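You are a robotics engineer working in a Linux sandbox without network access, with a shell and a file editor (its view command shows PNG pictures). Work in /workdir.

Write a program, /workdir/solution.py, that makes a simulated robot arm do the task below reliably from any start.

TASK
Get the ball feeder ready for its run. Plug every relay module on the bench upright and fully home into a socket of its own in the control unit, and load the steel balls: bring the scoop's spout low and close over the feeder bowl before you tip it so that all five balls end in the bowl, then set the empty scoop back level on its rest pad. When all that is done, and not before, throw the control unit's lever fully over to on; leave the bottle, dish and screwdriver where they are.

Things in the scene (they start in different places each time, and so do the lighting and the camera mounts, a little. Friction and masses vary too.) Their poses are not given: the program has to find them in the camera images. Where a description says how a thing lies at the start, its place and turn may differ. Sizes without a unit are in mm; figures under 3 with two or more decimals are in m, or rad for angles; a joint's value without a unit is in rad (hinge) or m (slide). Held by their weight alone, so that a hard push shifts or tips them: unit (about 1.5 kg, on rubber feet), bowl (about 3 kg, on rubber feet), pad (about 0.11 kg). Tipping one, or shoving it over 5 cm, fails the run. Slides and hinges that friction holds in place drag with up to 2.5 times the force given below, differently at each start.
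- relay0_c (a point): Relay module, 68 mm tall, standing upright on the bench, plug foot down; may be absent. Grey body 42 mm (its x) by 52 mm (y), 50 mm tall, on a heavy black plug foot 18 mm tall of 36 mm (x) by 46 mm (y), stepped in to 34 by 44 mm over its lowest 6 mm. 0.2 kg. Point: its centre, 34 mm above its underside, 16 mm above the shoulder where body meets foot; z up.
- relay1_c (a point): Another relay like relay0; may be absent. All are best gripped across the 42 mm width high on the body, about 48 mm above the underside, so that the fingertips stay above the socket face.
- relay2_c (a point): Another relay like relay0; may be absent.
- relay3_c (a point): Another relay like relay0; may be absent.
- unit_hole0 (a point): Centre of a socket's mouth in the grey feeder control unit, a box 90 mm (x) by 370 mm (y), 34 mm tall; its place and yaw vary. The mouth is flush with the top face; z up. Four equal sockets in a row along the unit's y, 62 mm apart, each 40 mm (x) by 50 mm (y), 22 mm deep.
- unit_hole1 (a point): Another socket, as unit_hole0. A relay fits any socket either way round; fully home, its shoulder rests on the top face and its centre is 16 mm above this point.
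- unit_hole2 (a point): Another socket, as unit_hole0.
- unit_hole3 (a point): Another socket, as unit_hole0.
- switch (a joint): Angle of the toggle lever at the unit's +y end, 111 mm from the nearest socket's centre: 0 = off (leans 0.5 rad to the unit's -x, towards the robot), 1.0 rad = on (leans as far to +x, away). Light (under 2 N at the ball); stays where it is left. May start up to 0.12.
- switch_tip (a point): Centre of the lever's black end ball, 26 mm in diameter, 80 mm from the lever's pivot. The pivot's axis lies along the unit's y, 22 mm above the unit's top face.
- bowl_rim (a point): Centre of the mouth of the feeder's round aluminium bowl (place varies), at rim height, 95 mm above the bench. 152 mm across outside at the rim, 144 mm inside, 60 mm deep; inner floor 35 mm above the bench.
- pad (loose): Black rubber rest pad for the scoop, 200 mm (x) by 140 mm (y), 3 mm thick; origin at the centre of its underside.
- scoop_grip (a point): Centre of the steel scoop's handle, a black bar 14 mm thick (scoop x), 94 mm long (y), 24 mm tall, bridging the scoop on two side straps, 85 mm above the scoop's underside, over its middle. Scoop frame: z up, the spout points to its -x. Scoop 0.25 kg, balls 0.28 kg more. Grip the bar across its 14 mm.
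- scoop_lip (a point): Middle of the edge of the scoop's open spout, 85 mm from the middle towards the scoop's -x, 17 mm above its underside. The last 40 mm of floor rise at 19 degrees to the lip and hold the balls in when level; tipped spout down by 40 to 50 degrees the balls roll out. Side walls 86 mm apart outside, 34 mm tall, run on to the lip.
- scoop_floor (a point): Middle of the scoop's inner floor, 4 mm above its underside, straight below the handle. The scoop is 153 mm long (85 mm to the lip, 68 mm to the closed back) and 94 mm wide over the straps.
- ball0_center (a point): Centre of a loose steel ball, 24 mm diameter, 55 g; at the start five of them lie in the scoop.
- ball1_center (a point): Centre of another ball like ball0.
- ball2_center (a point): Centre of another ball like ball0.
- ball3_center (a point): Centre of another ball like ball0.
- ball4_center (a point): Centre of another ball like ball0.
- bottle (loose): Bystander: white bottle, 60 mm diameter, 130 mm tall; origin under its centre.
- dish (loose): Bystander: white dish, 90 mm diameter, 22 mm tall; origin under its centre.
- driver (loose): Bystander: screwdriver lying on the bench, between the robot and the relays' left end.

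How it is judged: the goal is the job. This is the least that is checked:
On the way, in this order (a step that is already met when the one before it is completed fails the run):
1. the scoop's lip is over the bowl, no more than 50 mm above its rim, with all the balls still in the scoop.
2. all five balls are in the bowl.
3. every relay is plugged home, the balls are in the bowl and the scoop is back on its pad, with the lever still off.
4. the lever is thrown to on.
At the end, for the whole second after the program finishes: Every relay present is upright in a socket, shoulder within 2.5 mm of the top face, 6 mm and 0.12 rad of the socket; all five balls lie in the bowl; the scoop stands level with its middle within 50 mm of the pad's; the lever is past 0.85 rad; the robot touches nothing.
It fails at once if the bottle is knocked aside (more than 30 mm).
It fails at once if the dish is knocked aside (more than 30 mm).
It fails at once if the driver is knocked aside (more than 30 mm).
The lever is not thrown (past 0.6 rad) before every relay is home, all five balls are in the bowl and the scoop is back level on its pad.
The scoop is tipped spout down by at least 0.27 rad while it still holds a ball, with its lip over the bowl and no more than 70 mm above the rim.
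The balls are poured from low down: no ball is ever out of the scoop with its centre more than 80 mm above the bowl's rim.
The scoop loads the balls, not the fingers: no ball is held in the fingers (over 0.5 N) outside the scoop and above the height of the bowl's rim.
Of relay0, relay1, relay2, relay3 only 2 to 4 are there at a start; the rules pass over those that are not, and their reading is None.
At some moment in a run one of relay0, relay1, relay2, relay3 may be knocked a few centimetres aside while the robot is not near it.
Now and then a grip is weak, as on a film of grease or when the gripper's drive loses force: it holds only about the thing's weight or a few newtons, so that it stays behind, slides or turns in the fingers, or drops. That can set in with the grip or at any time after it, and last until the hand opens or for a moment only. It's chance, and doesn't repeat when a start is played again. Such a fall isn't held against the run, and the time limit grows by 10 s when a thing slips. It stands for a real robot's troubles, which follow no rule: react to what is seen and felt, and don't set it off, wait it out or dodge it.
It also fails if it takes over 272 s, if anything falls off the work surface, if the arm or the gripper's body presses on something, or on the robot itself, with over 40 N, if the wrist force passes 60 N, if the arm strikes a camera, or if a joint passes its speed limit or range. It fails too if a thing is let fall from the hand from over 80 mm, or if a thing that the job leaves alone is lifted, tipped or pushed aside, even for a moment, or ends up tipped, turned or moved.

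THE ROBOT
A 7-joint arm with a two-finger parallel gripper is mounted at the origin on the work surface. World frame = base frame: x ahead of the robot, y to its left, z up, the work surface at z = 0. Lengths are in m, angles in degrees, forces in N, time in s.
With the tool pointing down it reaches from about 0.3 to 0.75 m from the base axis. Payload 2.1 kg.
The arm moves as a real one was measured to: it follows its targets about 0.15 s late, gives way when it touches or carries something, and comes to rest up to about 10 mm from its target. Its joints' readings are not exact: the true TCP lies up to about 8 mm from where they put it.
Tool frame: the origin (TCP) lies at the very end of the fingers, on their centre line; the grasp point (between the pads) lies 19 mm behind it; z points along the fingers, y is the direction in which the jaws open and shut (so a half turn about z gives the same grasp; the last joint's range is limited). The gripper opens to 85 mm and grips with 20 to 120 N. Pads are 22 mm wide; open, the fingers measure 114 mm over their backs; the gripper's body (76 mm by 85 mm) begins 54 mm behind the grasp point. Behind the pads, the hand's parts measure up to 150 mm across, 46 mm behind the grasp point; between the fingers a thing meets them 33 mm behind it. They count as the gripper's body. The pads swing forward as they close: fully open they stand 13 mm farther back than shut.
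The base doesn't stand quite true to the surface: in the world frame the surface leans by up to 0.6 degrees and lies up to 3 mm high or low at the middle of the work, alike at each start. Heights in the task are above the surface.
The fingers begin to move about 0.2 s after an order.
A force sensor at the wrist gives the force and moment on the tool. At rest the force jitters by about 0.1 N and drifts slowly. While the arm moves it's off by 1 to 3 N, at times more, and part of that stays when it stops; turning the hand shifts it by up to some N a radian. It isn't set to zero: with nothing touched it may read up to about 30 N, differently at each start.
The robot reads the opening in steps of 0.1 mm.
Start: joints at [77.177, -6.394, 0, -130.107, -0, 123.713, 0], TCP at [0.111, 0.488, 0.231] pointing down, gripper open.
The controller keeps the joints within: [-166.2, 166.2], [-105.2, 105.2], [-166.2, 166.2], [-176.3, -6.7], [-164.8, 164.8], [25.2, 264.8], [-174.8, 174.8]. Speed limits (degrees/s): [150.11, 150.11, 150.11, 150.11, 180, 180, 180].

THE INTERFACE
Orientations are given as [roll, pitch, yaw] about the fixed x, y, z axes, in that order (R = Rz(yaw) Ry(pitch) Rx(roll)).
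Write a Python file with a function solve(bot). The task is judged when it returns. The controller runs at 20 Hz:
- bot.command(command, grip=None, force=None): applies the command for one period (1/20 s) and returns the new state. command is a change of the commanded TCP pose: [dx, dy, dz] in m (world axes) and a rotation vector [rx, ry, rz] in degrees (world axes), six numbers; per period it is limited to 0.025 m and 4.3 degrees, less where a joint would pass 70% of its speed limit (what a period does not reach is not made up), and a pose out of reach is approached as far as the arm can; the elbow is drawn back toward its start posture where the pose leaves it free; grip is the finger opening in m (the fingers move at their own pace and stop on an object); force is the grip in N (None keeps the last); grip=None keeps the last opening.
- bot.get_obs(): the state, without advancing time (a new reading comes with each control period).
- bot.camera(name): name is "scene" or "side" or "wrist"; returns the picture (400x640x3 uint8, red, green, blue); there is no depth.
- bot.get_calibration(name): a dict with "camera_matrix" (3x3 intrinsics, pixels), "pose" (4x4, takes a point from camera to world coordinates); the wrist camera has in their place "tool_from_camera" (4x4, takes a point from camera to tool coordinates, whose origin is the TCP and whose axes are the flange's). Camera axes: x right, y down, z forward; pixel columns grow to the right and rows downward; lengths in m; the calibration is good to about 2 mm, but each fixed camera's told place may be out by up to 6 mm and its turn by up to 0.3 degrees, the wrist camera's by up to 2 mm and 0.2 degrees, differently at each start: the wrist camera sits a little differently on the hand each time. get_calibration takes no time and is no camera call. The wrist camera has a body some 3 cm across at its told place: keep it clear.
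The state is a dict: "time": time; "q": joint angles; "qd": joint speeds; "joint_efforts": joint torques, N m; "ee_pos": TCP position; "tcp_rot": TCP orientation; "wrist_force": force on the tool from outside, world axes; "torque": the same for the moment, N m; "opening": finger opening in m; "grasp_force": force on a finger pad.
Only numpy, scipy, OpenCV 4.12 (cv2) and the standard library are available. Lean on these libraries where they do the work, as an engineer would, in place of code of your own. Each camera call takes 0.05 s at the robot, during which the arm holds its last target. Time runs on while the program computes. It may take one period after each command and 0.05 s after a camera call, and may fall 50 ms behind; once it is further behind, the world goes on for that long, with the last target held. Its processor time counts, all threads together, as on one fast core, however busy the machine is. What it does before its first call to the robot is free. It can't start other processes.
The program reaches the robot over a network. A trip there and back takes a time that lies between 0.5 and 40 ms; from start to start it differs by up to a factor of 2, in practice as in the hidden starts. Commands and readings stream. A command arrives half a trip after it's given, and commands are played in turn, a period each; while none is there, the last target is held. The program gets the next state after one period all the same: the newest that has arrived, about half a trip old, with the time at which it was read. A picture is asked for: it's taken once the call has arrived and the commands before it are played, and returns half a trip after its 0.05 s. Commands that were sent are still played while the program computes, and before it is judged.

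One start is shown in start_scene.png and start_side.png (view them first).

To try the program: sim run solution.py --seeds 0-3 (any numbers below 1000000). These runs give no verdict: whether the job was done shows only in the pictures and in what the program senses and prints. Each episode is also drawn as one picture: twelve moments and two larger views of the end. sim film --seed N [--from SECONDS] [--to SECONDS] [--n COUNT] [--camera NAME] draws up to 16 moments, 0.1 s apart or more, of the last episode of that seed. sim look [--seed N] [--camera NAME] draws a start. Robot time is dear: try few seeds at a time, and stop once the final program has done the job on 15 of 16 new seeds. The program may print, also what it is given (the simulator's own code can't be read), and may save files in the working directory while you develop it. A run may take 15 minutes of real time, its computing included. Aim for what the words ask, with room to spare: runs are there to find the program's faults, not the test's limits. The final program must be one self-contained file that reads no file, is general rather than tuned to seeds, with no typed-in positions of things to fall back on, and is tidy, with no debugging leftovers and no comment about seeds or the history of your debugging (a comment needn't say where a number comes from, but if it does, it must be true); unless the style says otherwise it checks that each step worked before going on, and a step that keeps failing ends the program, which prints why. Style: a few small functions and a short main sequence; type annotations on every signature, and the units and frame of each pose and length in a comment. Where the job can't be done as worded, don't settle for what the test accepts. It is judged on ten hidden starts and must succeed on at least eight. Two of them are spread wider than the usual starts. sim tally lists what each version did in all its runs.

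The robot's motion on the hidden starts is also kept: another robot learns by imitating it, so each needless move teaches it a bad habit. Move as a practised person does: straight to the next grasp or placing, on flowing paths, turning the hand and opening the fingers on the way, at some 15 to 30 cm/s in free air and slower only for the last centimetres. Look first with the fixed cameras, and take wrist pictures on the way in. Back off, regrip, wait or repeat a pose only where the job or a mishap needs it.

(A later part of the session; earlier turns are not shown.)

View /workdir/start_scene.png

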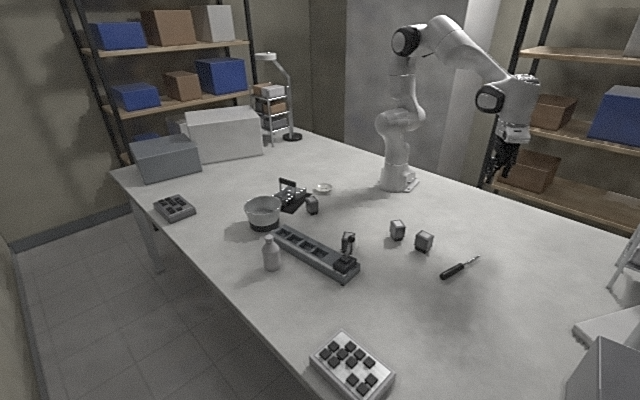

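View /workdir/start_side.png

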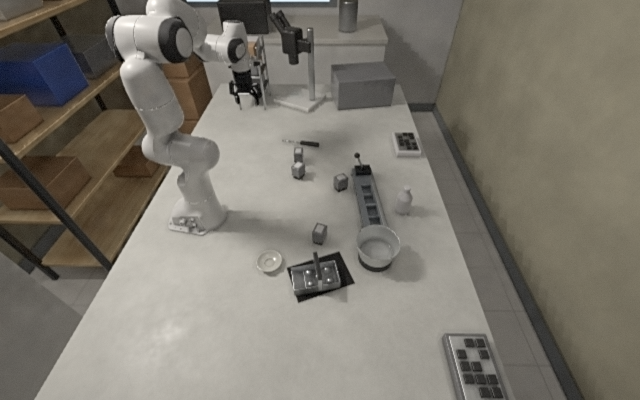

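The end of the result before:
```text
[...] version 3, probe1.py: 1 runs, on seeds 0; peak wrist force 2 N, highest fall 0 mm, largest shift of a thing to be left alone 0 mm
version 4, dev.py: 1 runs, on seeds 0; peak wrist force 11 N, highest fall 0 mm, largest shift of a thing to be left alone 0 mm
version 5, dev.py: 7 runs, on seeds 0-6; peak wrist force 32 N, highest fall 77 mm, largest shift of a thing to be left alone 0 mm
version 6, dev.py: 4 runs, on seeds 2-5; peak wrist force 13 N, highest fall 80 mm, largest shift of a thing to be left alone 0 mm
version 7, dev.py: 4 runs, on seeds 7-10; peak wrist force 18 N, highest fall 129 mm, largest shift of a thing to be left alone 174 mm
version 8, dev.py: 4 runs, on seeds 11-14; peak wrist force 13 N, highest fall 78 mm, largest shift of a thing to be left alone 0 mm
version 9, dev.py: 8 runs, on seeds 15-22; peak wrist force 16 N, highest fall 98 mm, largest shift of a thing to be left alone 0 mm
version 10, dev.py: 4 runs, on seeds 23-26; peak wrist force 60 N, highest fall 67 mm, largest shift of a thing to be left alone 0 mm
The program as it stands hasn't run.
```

```bash
cd /workdir && cat -n solution.py | sed -n 892,1100p; cat show.py sh2.py trace.py; sim --help
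```

```text
   892	# ---------------------------------------------------------------- the balls
   893	
   894	def sight_scoop(robot: Robot, scene: Scene, again: bool) -> None:
   895	    """Find the scoop from above; at first also refine the bowl, on the way, and the pad."""
   896	    above = grip_hand(pose(scene.scoop[:3, 3] * (1, 1, 0), yaw_of(scene.scoop)), 0.23 if again else 0.19, np.pi / 2)
   897	    robot.move(at_height(robot.aim, max(robot.aim[2], 0.16)))
   898	    robot.opening = 0.05
   899	    if again:
   900	        robot.move(above)
   901	        robot.settle(0.004)
   902	        scoop, share = locate(robot.look(), SCOOP, scene.scoop, 0.1, np.pi, sure=False)
   903	    else:
   904	        guess = pose((*scene.bowl[:2, 3], scene.unit[2, 3]))
   905	        bowl, share = locate(look_in_passing(robot, guess[:2, 3], above), BOWL, guess, 0.025, 0)
   906	        scene.bowl = pose(bowl[:3, 3]) if share > 0.4 else guess
   907	        robot.move(above)
   908	        robot.move(at_height(above, 0.17), CAREFUL)
   909	        robot.wait(0.15)
   910	        view = robot.look()
   911	        scoop, share = locate(view, SCOOP_ON_PAD, scene.scoop, 0.04, 0.5)
   912	        pad, pad_share = locate(view, PAD, pose((*scene.pad[:2, 3], guess[2, 3]), yaw_of(scene.pad)), 0.02, 0.12)
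   913	        if min(share, pad_share) > 0.6:
   914	            scene.pad = pose((*pad[:2, 3], scoop[2, 3] - PAD_TOP), yaw_of(pad))
   915	    if share < 0.6:
   916	        raise Mishap("cannot make out the scoop")
   917	    scene.scoop = pose(scoop[:3, 3], yaw_of(scoop)) if scoop[2, 2] > 0.995 else scoop
   918	
   919	
   920	def pour(robot: Robot, scene: Scene, held: Array) -> None:
   921	    """Carry the scoop's lip low over the bowl, tip the scoop about the lip, and level it again."""
   922	    # Pouring nearly square to the arm keeps the wrist within reach and range.
   923	    heading = bearing(scene.bowl) - np.sign(held[1, 0]) * 1.15
   924	
   925	    def tipped(angle: float) -> Array:
   926	        lip = (0.022, 0, BOWL_RIM + np.interp(angle, (0, 0.4, 0.82), (0.035, 0.021, 0.014)))
   927	        scoop = pose(scene.bowl[:3, 3], heading) @ pose(lip) @ turned("y", -angle) @ pose(-LIP)
   928	        return hand_of(scoop @ np.linalg.inv(held))
   929	
   930	    start = robot.aim
   931	    lift_off(robot, tipped(0), CAREFUL, SCOOP, held)
   932	    robot.settle(0.015)
   933	    try:
   934	        check_hold(robot, SCOOP, held)
   935	    except Mishap:
   936	        robot.move(at_height(robot.aim, robot.aim[2] + 0.02), CAREFUL)
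   937	        put_down(robot, start)
   938	        raise
   939	    for angle in np.linspace(0, 0.82, 7)[1:]:
   940	        robot.move(tipped(angle), rate=0.45)
   941	    robot.wait(0.7)
   942	    scene.poured = True
   943	    for angle in (0.4, 0):
   944	        robot.move(tipped(angle), rate=1.0)
   945	
   946	
   947	def load_balls(robot: Robot, scene: Scene, again: bool) -> None:
   948	    """Pour the balls into the bowl and set the scoop back on its pad."""
   949	    sight_scoop(robot, scene, again)
   950	    grasp = grip_hand(scene.scoop, SCOOP_TCP_Z, np.pi / 2)
   951	    held = np.linalg.inv(hand_pose(grasp)) @ scene.scoop
   952	    try:
   953	        take(robot, grasp, 0.052, HANDLE_WIDTH)
   954	        if scene.poured:
   955	            robot.move(at_height(robot.aim, robot.aim[2] + 0.11))
   956	        else:
   957	            pour(robot, scene, held)
   958	        rest = hand_of(scene.pad @ pose((0, 0, PAD_TOP)) @ np.linalg.inv(held))
   959	        put_down(robot, rest, 0.014)
   960	        scoop, share = locate(robot.look(), SCOOP_ON_PAD, hand_pose(robot.hand) @ held, 0.01, 0.05)
   961	        if share < 0.4 or distance(scoop, scene.pad) > 0.03 or abs(scoop[2, 3] - scene.pad[2, 3] - PAD_TOP) > 0.012:
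   962	            raise Mishap("the scoop is not on its pad")
   963	    except Mishap:
   964	        scene.scoop = pose((*robot.hand[:2], scene.pad[2, 3]), yaw_of(hand_pose(robot.hand) @ held))
   965	        raise
   966	
   967	
   968	def above_knob(scene: Scene, angle: float, height: float) -> Array:
   969	    """Hand at a height above the lever's knob, its jaws along the lever's throw."""
   970	    return down(scene.knob(angle) + (0, 0, height), yaw_of(scene.unit) + np.pi / 2)
   971	
   972	
   973	def check_balls(robot: Robot, scene: Scene) -> None:
   974	    """Count the balls in the bowl on the way to the lever; if some seem missing, look again from closer by."""
   975	    robot.move(at_height(robot.aim, 0.18))
   976	    robot.opening = 0.045
   977	    count = count_balls(look_in_passing(robot, scene.bowl[:2, 3], above_knob(scene, 0, 0.06)), scene.bowl)
   978	    for shift in ((0, 0.07), (0.05, 0.04), (-0.05, 0.1)):
   979	        if count < 5:
   980	            robot.move(down((*(scene.bowl[:2, 3] + shift), 0.17), np.pi / 2))
   981	            robot.settle(0.005)
   982	            count = count_balls(robot.look(), scene.bowl)
   983	    if count < 5:
   984	        raise Failure(f"only {count} of the five balls are in the bowl")
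   985	
   986	
   987	# ---------------------------------------------------------------- the lever
   988	
   989	def throw_lever(robot: Robot, scene: Scene, again: bool) -> None:
   990	    """Straddle the lever's knob and push it over with the inside of one finger."""
   991	    def pushing(angle: float) -> Array:
   992	        return above_knob(scene, angle, -0.016) + np.r_[scene.unit[:3, 0] * (robot.opening / 2 - KNOB_RADIUS), 0, 0, 0]
   993	
   994	    def knob_angle(view: View) -> float:
   995	        angles, grid = np.linspace(-0.1, 1.15, 26), Grid.about((0, 0), 0.005, 0.001)
   996	        scores = [edge_scores(view, KNOB, Grid(grid.corner + knob[:2], grid.shape, grid.cell), [0.0], knob[2])[0, 4:7].max()
   997	                  for knob in map(scene.knob, angles)]
   998	        return float(angles[np.argmax(scores)])
   999	
  1000	    robot.move(above_knob(scene, 0, 0.06))
  1001	    robot.move(above_knob(scene, 0, 0.04), CAREFUL)
  1002	    angle = 0.0
  1003	    if again:
  1004	        robot.settle(0.004)
  1005	        angle = knob_angle(robot.look())
  1006	        robot.move(above_knob(scene, angle, 0.04), CAREFUL)
  1007	    if robot.press(above_knob(scene, angle, -0.016), 0.1, 6.0, 0.01):
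  1008	        robot.move(above_knob(scene, angle, 0.06), CAREFUL)
  1009	        raise Mishap("the fingers ran into the lever")
  1010	    for passing in np.linspace(angle, max(angle, 0.8), 4):
  1011	        robot.move(pushing(passing), 0.07)
  1012	    robot.press(pushing(1.03), 0.03, 3.0, 0.002)
  1013	    robot.touching = False
  1014	    robot.move(above_knob(scene, 1, 0.0), 0.1)
  1015	    robot.move(above_knob(scene, 1, 0.06), CAREFUL)
  1016	    robot.settle(0.006)
  1017	    if knob_angle(robot.look()) < 0.9:
  1018	        raise Mishap("the lever is not fully over")
  1019	
  1020	
  1021	# ---------------------------------------------------------------- the job
  1022	
  1023	def survey(robot: Robot) -> Scene:
  1024	    """Find everything with the fixed cameras."""
  1025	    views = [robot.look("side"), robot.look("scene")]
  1026	    unit = find_fixture(views, [UNIT[::2]] * 2, np.radians(np.arange(-36, 37, 2.4)), "control unit")
  1027	    bowl = find_fixture(views, [bowl_from_afar(view) for view in views], [0.0], "bowl")
  1028	    pad = find_fixture(views, [PAD] * 2, np.radians(np.arange(-90, 90, 6)), "rest pad")
  1029	    scene = Scene(unit, bowl, pad, pad @ pose((0, 0, PAD_TOP)), views[0], [], [])
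  1030	    scene.loose = find_relays(views, scene)
  1031	    if not scene.loose:
  1032	        raise Failure("cannot see any relay")
  1033	    return scene
  1034	
  1035	
  1036	def solve(bot: Any) -> None:
  1037	    """Do the whole job, or print why not."""
  1038	    robot = Robot(bot)
  1039	    try:
  1040	        scene = survey(robot)
  1041	        while scene.loose:
  1042	            retry(robot, scene, plug_relay)
  1043	        retry(robot, scene, load_balls)
  1044	        check_balls(robot, scene)
  1045	        retry(robot, scene, throw_lever)
  1046	    except Failure as failure:
  1047	        print(f"Stopped: {failure}.")
import sys,pickle,numpy as np,cv2, solution as S
def load(f): return pickle.load(open(f if '/' in f else f'data/r_{f}.pkl','rb'))
def view(v):
    g=cv2.GaussianBlur(cv2.cvtColor(v['pic'],cv2.COLOR_RGB2GRAY).astype('f4'),(0,0),.7)
    return S.View(np.log(g+15),v['K'],v['cam'],np.unpackbits(v['clear']).reshape(400,640).astype('f4'),v['tool'])
def tile(L,i):
    v=L['views'][i]; V=view(v); im=v['pic'].copy()
    im[cv2.Canny((V.clear*255).astype('u1'),50,100)>0]=(0,0,255)
    best={}
    for n,m,g,T,s in L['fits']:
        if n==i and s>=best.get(len(m),(0,0,-1))[2]: best[len(m)]=(m,T,s)
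    for m,T,s in best.values():
        for u in V.project(S.apply(T,m[:,:3])): cv2.circle(im,(int(round(u[0])),int(round(u[1]))),1,(255,0,0),-1)
    cv2.putText(im,'%d t=%.1f %s'%(i,v['a']['time'],' '.join('%.2f'%b[2] for b in best.values())),(5,18),0,.6,(255,255,0),2); return im
def sheet(t,n=3):
    t=t+[t[0]*0]*(-len(t)%n); cv2.imwrite('v.png',np.vstack([np.hstack(t[i:i+n]) for i in range(0,len(t),n)])[...,::-1])
if __name__=='__main__':
    L=load(sys.argv[1]); sheet([tile(L,i) for i in ([int(a) for a in sys.argv[2:]] or range(2,len(L['views'])))])
from show import *
f=lambda L,t:min(range(len(L['views'])),key=lambda i:abs(L['views'][i]['b']['time']-t))
out=[]
for a in sys.argv[1:]:
    n,ts=a.split(':'); L=load(n)
    for t in ts.split(','):
        i=f(L,float(t)); fs=[x for x in L['fits'] if x[0]==i]; out.append(tile(dict(L,fits=fs[-1:]),i))
sheet(out)
import sys,numpy as np
from show import load
np.set_printoptions(precision=1,suppress=True,linewidth=220,floatmode='fixed')
L=load(sys.argv[1]); f0=L['steps'][0]['wrist_force']
for s in L['steps'][::int(sys.argv[4]) if len(sys.argv)>4 else 1]:
    if float(sys.argv[2])<=s['time']<=float(sys.argv[3]):
        print('%.2f'%s['time'],s['hand'][:3]*1e3,'err',(s['hand']-s['aim'])[:3]*1e3,np.degrees(s['hand']-s['aim'])[3:],'trim',s['trim'][:3]*1e3,'F',s['wrist_force']-f0,'%.1f %.0f'%(s['opening']*1e3,s['grasp_force']))
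usage: sim [-h] {run,look,film,tally} ...

positional arguments:
  {run,look,film,tally}

options:
  -h, --help            show this help message and exit
```

```bash
cd /workdir && ls -la --time-style=full-iso data | head -70; ls; python -c "
from t8 import *
T=[]
for k,(f,vs) in enumerate(starts()):
    if '22603725' in f or k in (0,5):
        T+=[cv2.resize(v['pic'][80:340,120:540],None,fx=2,fy=2,interpolation=cv2.INTER_CUBIC) for v in vs]
sheet(T,2)"
```

View /workdir/v.png

```text
total 485092
drwxr-xr-x 2 agent agent     4096 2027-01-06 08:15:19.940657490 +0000 .
drwxr-xr-x 4 agent agent     4096 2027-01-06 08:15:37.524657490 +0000 ..
-rw-r--r-- 1 agent agent 11076238 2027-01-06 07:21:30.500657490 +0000 p1.pkl
-rw-r--r-- 1 agent agent  5932603 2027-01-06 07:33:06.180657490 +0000 r_20786140.pkl
-rw-r--r-- 1 agent agent 15127407 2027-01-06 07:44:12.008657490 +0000 r_21451855.pkl
-rw-r--r-- 1 agent agent 10169357 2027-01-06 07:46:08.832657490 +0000 r_21568734.pkl
-rw-r--r-- 1 agent agent 13413325 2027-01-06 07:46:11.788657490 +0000 r_21571675.pkl
-rw-r--r-- 1 agent agent 15121075 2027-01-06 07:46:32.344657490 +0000 r_21591770.pkl
-rw-r--r-- 1 agent agent 16029940 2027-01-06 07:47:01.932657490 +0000 r_21621876.pkl
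-rw-r--r-- 1 agent agent  8488784 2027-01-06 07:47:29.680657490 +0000 r_21649651.pkl
-rw-r--r-- 1 agent agent 13422600 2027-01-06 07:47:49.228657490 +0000 r_21669179.pkl
-rw-r--r-- 1 agent agent 18323568 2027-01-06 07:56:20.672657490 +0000 r_22180554.pkl
-rw-r--r-- 1 agent agent 18328816 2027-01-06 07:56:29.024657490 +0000 r_22188896.pkl
-rw-r--r-- 1 agent agent 21670040 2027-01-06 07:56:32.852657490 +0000 r_22192781.pkl
-rw-r--r-- 1 agent agent 21652227 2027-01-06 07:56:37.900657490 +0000 r_22197826.pkl
-rw-r--r-- 1 agent agent  5750925 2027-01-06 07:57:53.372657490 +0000 r_22273362.pkl
-rw-r--r-- 1 agent agent 15736289 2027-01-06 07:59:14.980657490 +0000 r_22354868.pkl
-rw-r--r-- 1 agent agent 17531888 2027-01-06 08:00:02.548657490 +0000 r_22402403.pkl
-rw-r--r-- 1 agent agent 22090483 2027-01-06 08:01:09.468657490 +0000 r_22469249.pkl
-rw-r--r-- 1 agent agent  8191347 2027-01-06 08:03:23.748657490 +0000 r_22603725.pkl
-rw-r--r-- 1 agent agent  7386275 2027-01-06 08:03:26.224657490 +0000 r_22606186.pkl
-rw-r--r-- 1 agent agent  8189306 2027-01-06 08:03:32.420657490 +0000 r_22612402.pkl
-rw-r--r-- 1 agent agent 14389327 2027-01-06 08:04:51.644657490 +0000 r_22691508.pkl
-rw-r--r-- 1 agent agent 15048192 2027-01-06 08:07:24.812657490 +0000 r_22844707.pkl
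-rw-r--r-- 1 agent agent 18333088 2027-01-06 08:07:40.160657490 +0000 r_22859925.pkl
-rw-r--r-- 1 agent agent 23283262 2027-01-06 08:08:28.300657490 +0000 r_22908148.pkl
-rw-r--r-- 1 agent agent 21652266 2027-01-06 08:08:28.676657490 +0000 r_22908290.pkl
-rw-r--r-- 1 agent agent 15037080 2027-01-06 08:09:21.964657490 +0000 r_22961838.pkl
-rw-r--r-- 1 agent agent 15028777 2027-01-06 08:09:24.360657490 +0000 r_22964259.pkl
-rw-r--r-- 1 agent agent 18368936 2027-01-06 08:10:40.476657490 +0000 r_23040390.pkl
-rw-r--r-- 1 agent agent 22488124 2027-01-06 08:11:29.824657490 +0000 r_23089714.pkl
-rw-r--r-- 1 agent agent  5090709 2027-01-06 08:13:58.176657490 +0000 r_23238145.pkl
-rw-r--r-- 1 agent agent  8231107 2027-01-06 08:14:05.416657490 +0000 r_23245383.pkl
-rw-r--r-- 1 agent agent 10824929 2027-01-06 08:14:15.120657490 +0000 r_23255085.pkl
-rw-r--r-- 1 agent agent  7569903 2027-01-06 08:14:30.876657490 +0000 r_23270816.pkl
-rw-r--r-- 1 agent agent  2305792 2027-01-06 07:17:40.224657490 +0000 s_1799219860177363074.pkl
-rw-r--r-- 1 agent agent  2305792 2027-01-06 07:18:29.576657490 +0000 s_1799219909427978636.pkl
-rw-r--r-- 1 agent agent  2305792 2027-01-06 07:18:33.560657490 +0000 s_1799219913546528954.pkl
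-rw-r--r-- 1 agent agent  2305792 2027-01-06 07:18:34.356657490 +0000 s_1799219914343883498.pkl
-rw-r--r-- 1 agent agent  2305792 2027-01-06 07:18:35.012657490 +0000 s_1799219915010939159.pkl
-rw-r--r-- 1 agent agent  2305792 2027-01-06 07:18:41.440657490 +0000 s_1799219921436316129.pkl
-rw-r--r-- 1 agent agent  2305792 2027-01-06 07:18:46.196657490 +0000 s_1799219926149797689.pkl
-rw-r--r-- 1 agent agent  2305792 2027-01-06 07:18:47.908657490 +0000 s_1799219927856376987.pkl
-rw-r--r-- 1 agent agent  2305792 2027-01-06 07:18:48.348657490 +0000 s_1799219928325562551.pkl
-rw-r--r-- 1 agent agent  2305792 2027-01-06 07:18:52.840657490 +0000 s_1799219932838883046.pkl
-rw-r--r-- 1 agent agent  2305792 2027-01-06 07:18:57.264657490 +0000 s_1799219937260087150.pkl
-rw-r--r-- 1 agent agent  2305792 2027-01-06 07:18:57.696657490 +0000 s_1799219937691767115.pkl
data
dev.py
ed.py
hooks.py
ident.py
ident2.py
ident3.py
ik.py
inj_relay.py
inj_scoop.py
log1.txt
log2.txt
m1.py
m2.py
o_scene.png
o_side.png
pics
plant.py
probe0.py
probe1.py
rect.py
run.sh
sh2.py
show.py
solution.py
start_scene.png
start_side.png
t1.py
t10.py
t2.py
t3.py
t4.py
t5.py
t6.py
t7.py
t8.py
t9.py
trace.py
tune.py
v.png
v1.py
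v1_solution.py
v2.png
v2.py
vis.py
```

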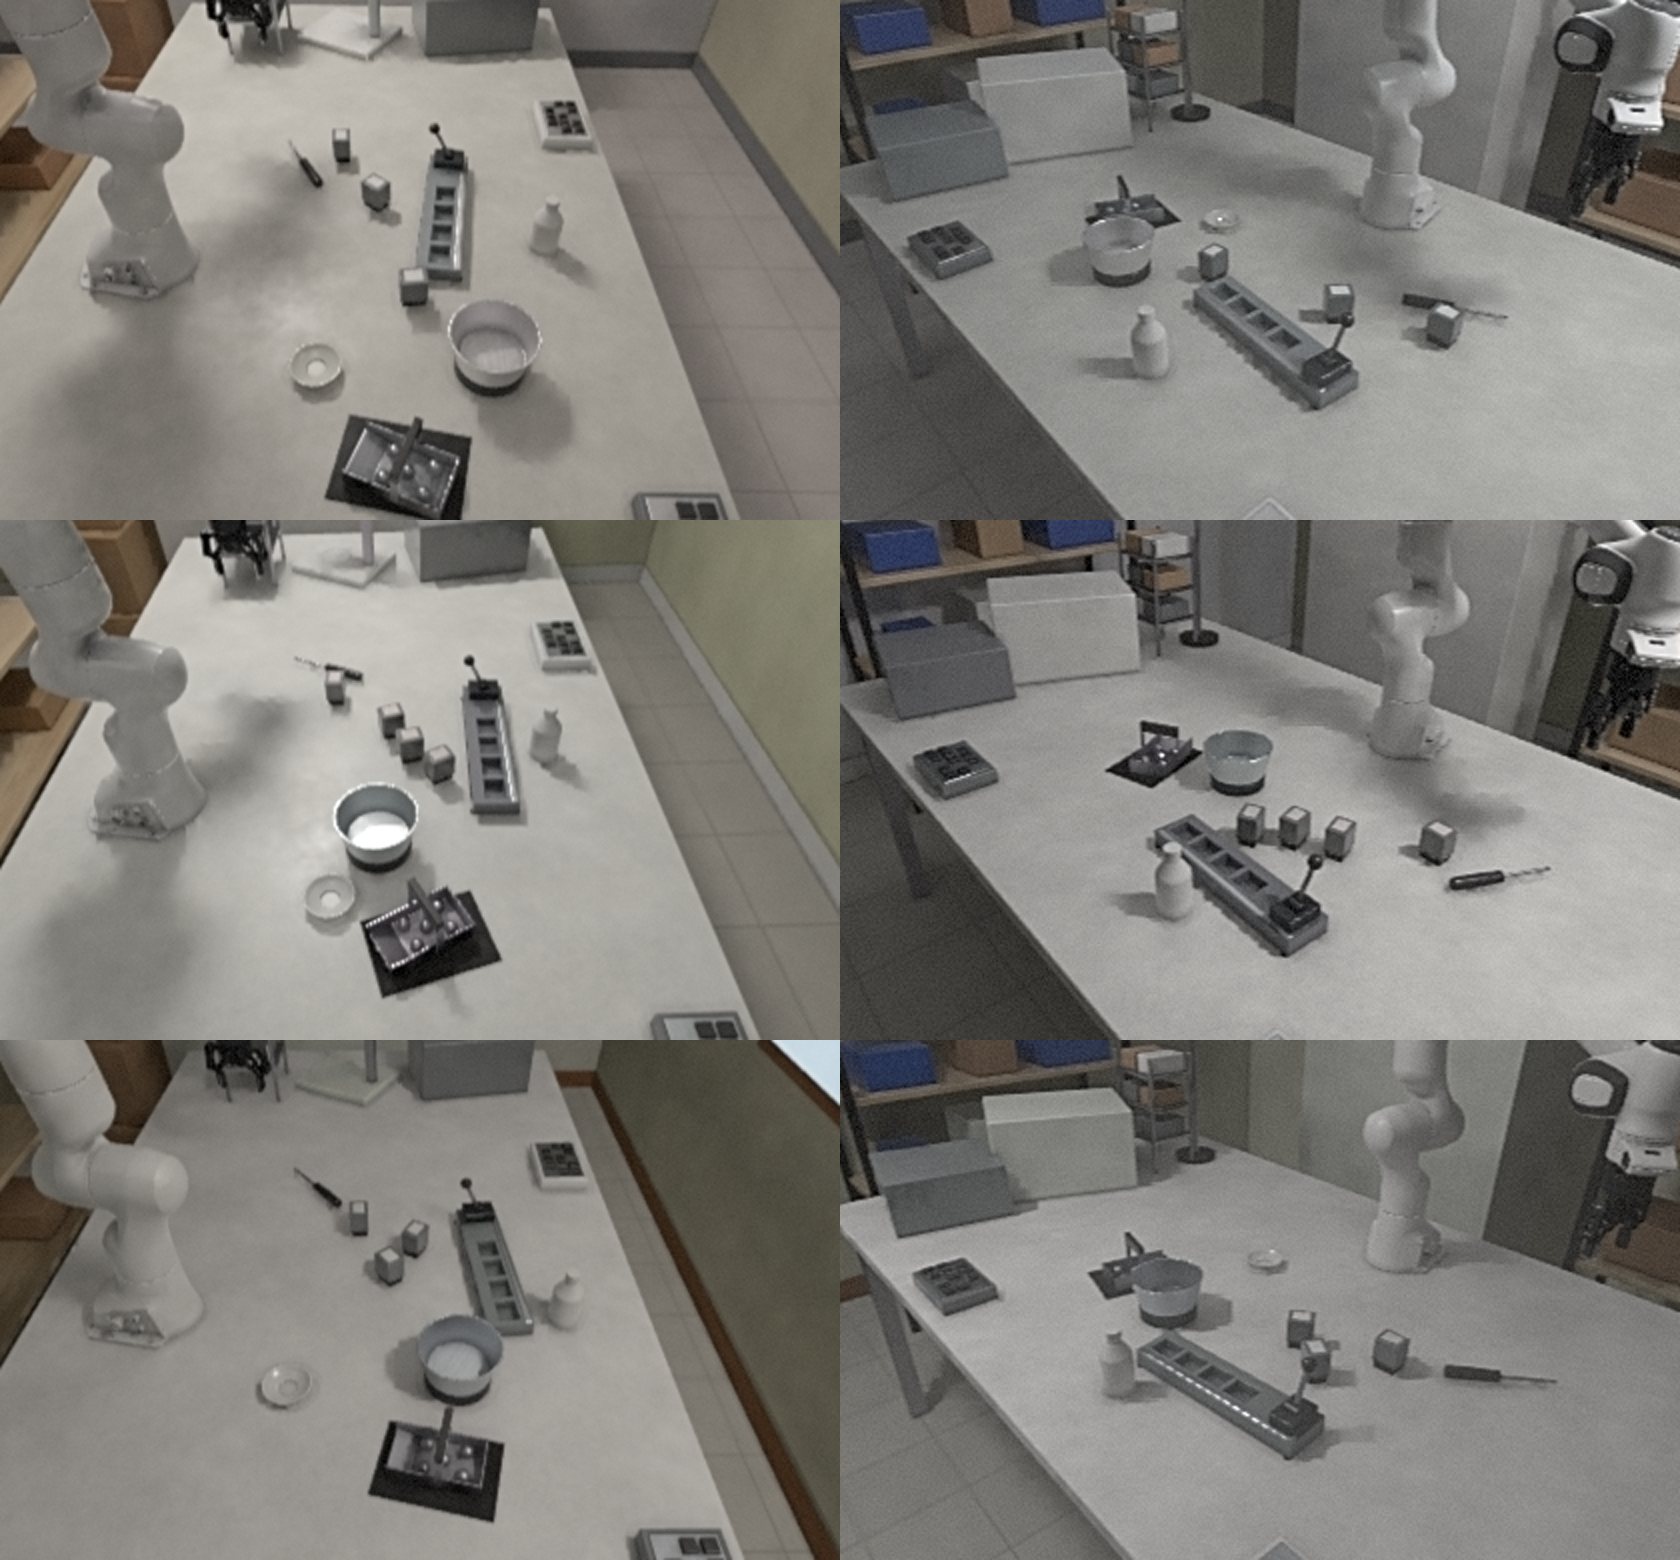

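```bash
cd /workdir && cat > t11.py <<'E'
from t8 import *
import solution as S,time
from solution import *
def pk(V,M):
    yaws=np.radians(np.arange(-36,37,2.4))
    g=S.Grid.about(S.BENCH,S.BENCH_HALF,.005); sc=S.both([S.edge_scores(v,M,g,yaws) for v in V]); l,xy,s=g.best(sc); sc[:,g.near(xy,.03)]=0
    return np.r_[xy,np.degrees(yaws[l]),s,g.best(sc)[2]]
K=circle(14,128,-1,24)+(-.034,.152,0,0,0)
Ms=dict(base=UNIT[::2],knob=np.vstack([UNIT[::2],K]),h56=np.vstack([UNIT[::2],rectangle(64,44,56,-1,5,152)]),
 h56k=np.vstack([UNIT[::2],rectangle(64,44,56,-1,5,152),K]),h45k=np.vstack([UNIT[::2],rectangle(66,56,45,-1,5,152),K]),
 h3=np.vstack([UNIT[::3],rectangle(66,56,45,-1,5,152),K]))
VV=[[view(v) for v in vs] for f,vs in starts()]
b=None
for n,M in Ms.items():
    t=time.process_time(); r=np.array([pk(V,M) for V in VV]); b=r if b is None else b
    print(n,len(M),'%.2fs'%((time.process_time()-t)/len(VV)),'true',r[:,3].min().round(2),r[:,3].mean().round(2),'gap',np.sort(r[:,3]-r[:,4])[:5],'move',np.abs(r-b)[:,:3].max(0))
print(b[:,:3].min(0),b[:,:3].max(0))
E
python t11.py
```

```text
base 116 0.14s true 0.31 0.37 gap [0.023 0.055 0.061 0.062 0.065] move [0. 0. 0.]
knob 140 0.19s true 0.34 0.4 gap [0.071 0.09  0.098 0.102 0.104] move [0.01  0.005 2.4  ]
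h56 160 0.20s true 0.31 0.37 gap [0.048 0.068 0.079 0.081 0.088] move [0.005 0.005 2.4  ]
h56k 184 0.23s true 0.31 0.4 gap [0.064 0.08  0.081 0.094 0.101] move [0.01  0.005 2.4  ]
h45k 188 0.23s true 0.35 0.41 gap [0.048 0.078 0.086 0.09  0.09 ] move [0.015 0.01  2.4  ]
h3 150 0.19s true 0.37 0.43 gap [0.052 0.079 0.088 0.092 0.095] move [0.02 0.01 4.8 ]
[ 0.475  0.04  -4.8  ] [0.68  0.235 9.6  ]
```

```bash
cd /workdir && cat > t12.py <<'E'
from t8 import *
import solution as S
class R:
    def __init__(s,V): s.V=V
    def look(s,n): return s.V[n=='scene']
ob=S.Grid.best; A=[]
for f,vs in starts():
    V=[view(v) for v in vs]
    def b(g,s):
        r=ob(g,s)
        if g.cell==.003: A.append((round(r[2],2),f[-12:-4],r[1]))
        return r
    S.Grid.best=b; S.survey(R(V)); S.Grid.best=ob
for a in sorted(A,key=lambda a:a[0]):
    if .34<a[0]<.62: print(*a)
T=np.array([a[2] for a in A if a[0]>.5]); print(T.min(0),T.max(0),np.hypot(*T.T).min(),np.hypot(*T.T).max())
E
python t12.py; python - <<'E'
import sys; sys.path.insert(0,'/workdir')
import os; os.chdir('/workdir')
from show import *
import glob
T=[]
for f in sorted(glob.glob('data/r_2[23]*.pkl')):
    L=load(f)
    for n,m,g,X,s in L['fits']:
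        if len(m)==96:
            print(f[-12:-4],round(s,2),end='; ')
            if s<.62: T.append(tile(L,n))
sheet(T)
E
```

View /workdir/v.png

```text
0.35 23238145 [0.32  0.341]
0.36 23089714 [0.287 0.316]
0.37 22606186 [0.322 0.28 ]
0.39 21621876 [0.294 0.331]
0.4 22859925 [0.319 0.324]
0.44 23270816 [0.237 0.307]
0.52 22691508 [ 0.411 -0.057]
0.54 22691508 [0.443 0.017]
0.54 22844707 [0.448 0.092]
0.55 22354868 [ 0.467 -0.01 ]
0.55 22603725 [0.503 0.184]
0.55 23245383 [0.372 0.348]
0.56 21621876 [ 0.504 -0.005]
0.56 22691508 [0.436 0.116]
0.57 21621876 [ 0.518 -0.099]
0.57 22402403 [0.547 0.12 ]
0.57 22606186 [0.54  0.185]
0.58 21571675 [0.331 0.311]
0.58 22603725 [0.448 0.095]
0.59 20786140 [0.325 0.368]
0.59 21649651 [0.316 0.321]
0.59 22612402 [0.385 0.364]
0.59 22844707 [0.402 0.287]
0.59 23255085 [0.482 0.095]
0.59 23270816 [0.464 0.032]
0.6 21649651 [0.54  0.054]
0.6 21649651 [0.486 0.117]
0.6 21649651 [0.444 0.196]
0.6 21669179 [0.343 0.332]
0.6 22354868 [0.448 0.072]
0.6 22606186 [0.512 0.087]
0.6 23089714 [ 0.459 -0.012]
0.6 23245383 [0.364 0.224]
0.61 22691508 [0.468 0.231]
0.61 23255085 [0.316 0.361]
[ 0.316 -0.099] [0.552 0.377] 0.4149337296484826 0.6132487260484117
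22180554 0.67; 22188896 0.91; 22192781 0.73; 22197826 0.71; 22603725 0.7; 22606186 0.76; 22612402 0.75; 22691508 0.83; 22844707 0.69; 22859925 0.7; 22908148 0.81; 22908290 0.8; 22961838 0.74; 22964259 0.6; 23040390 0.84; 23089714 0.65; 23238145 0.76; 23245383 0.29; 23255085 0.17; 23270816 0.66;
```

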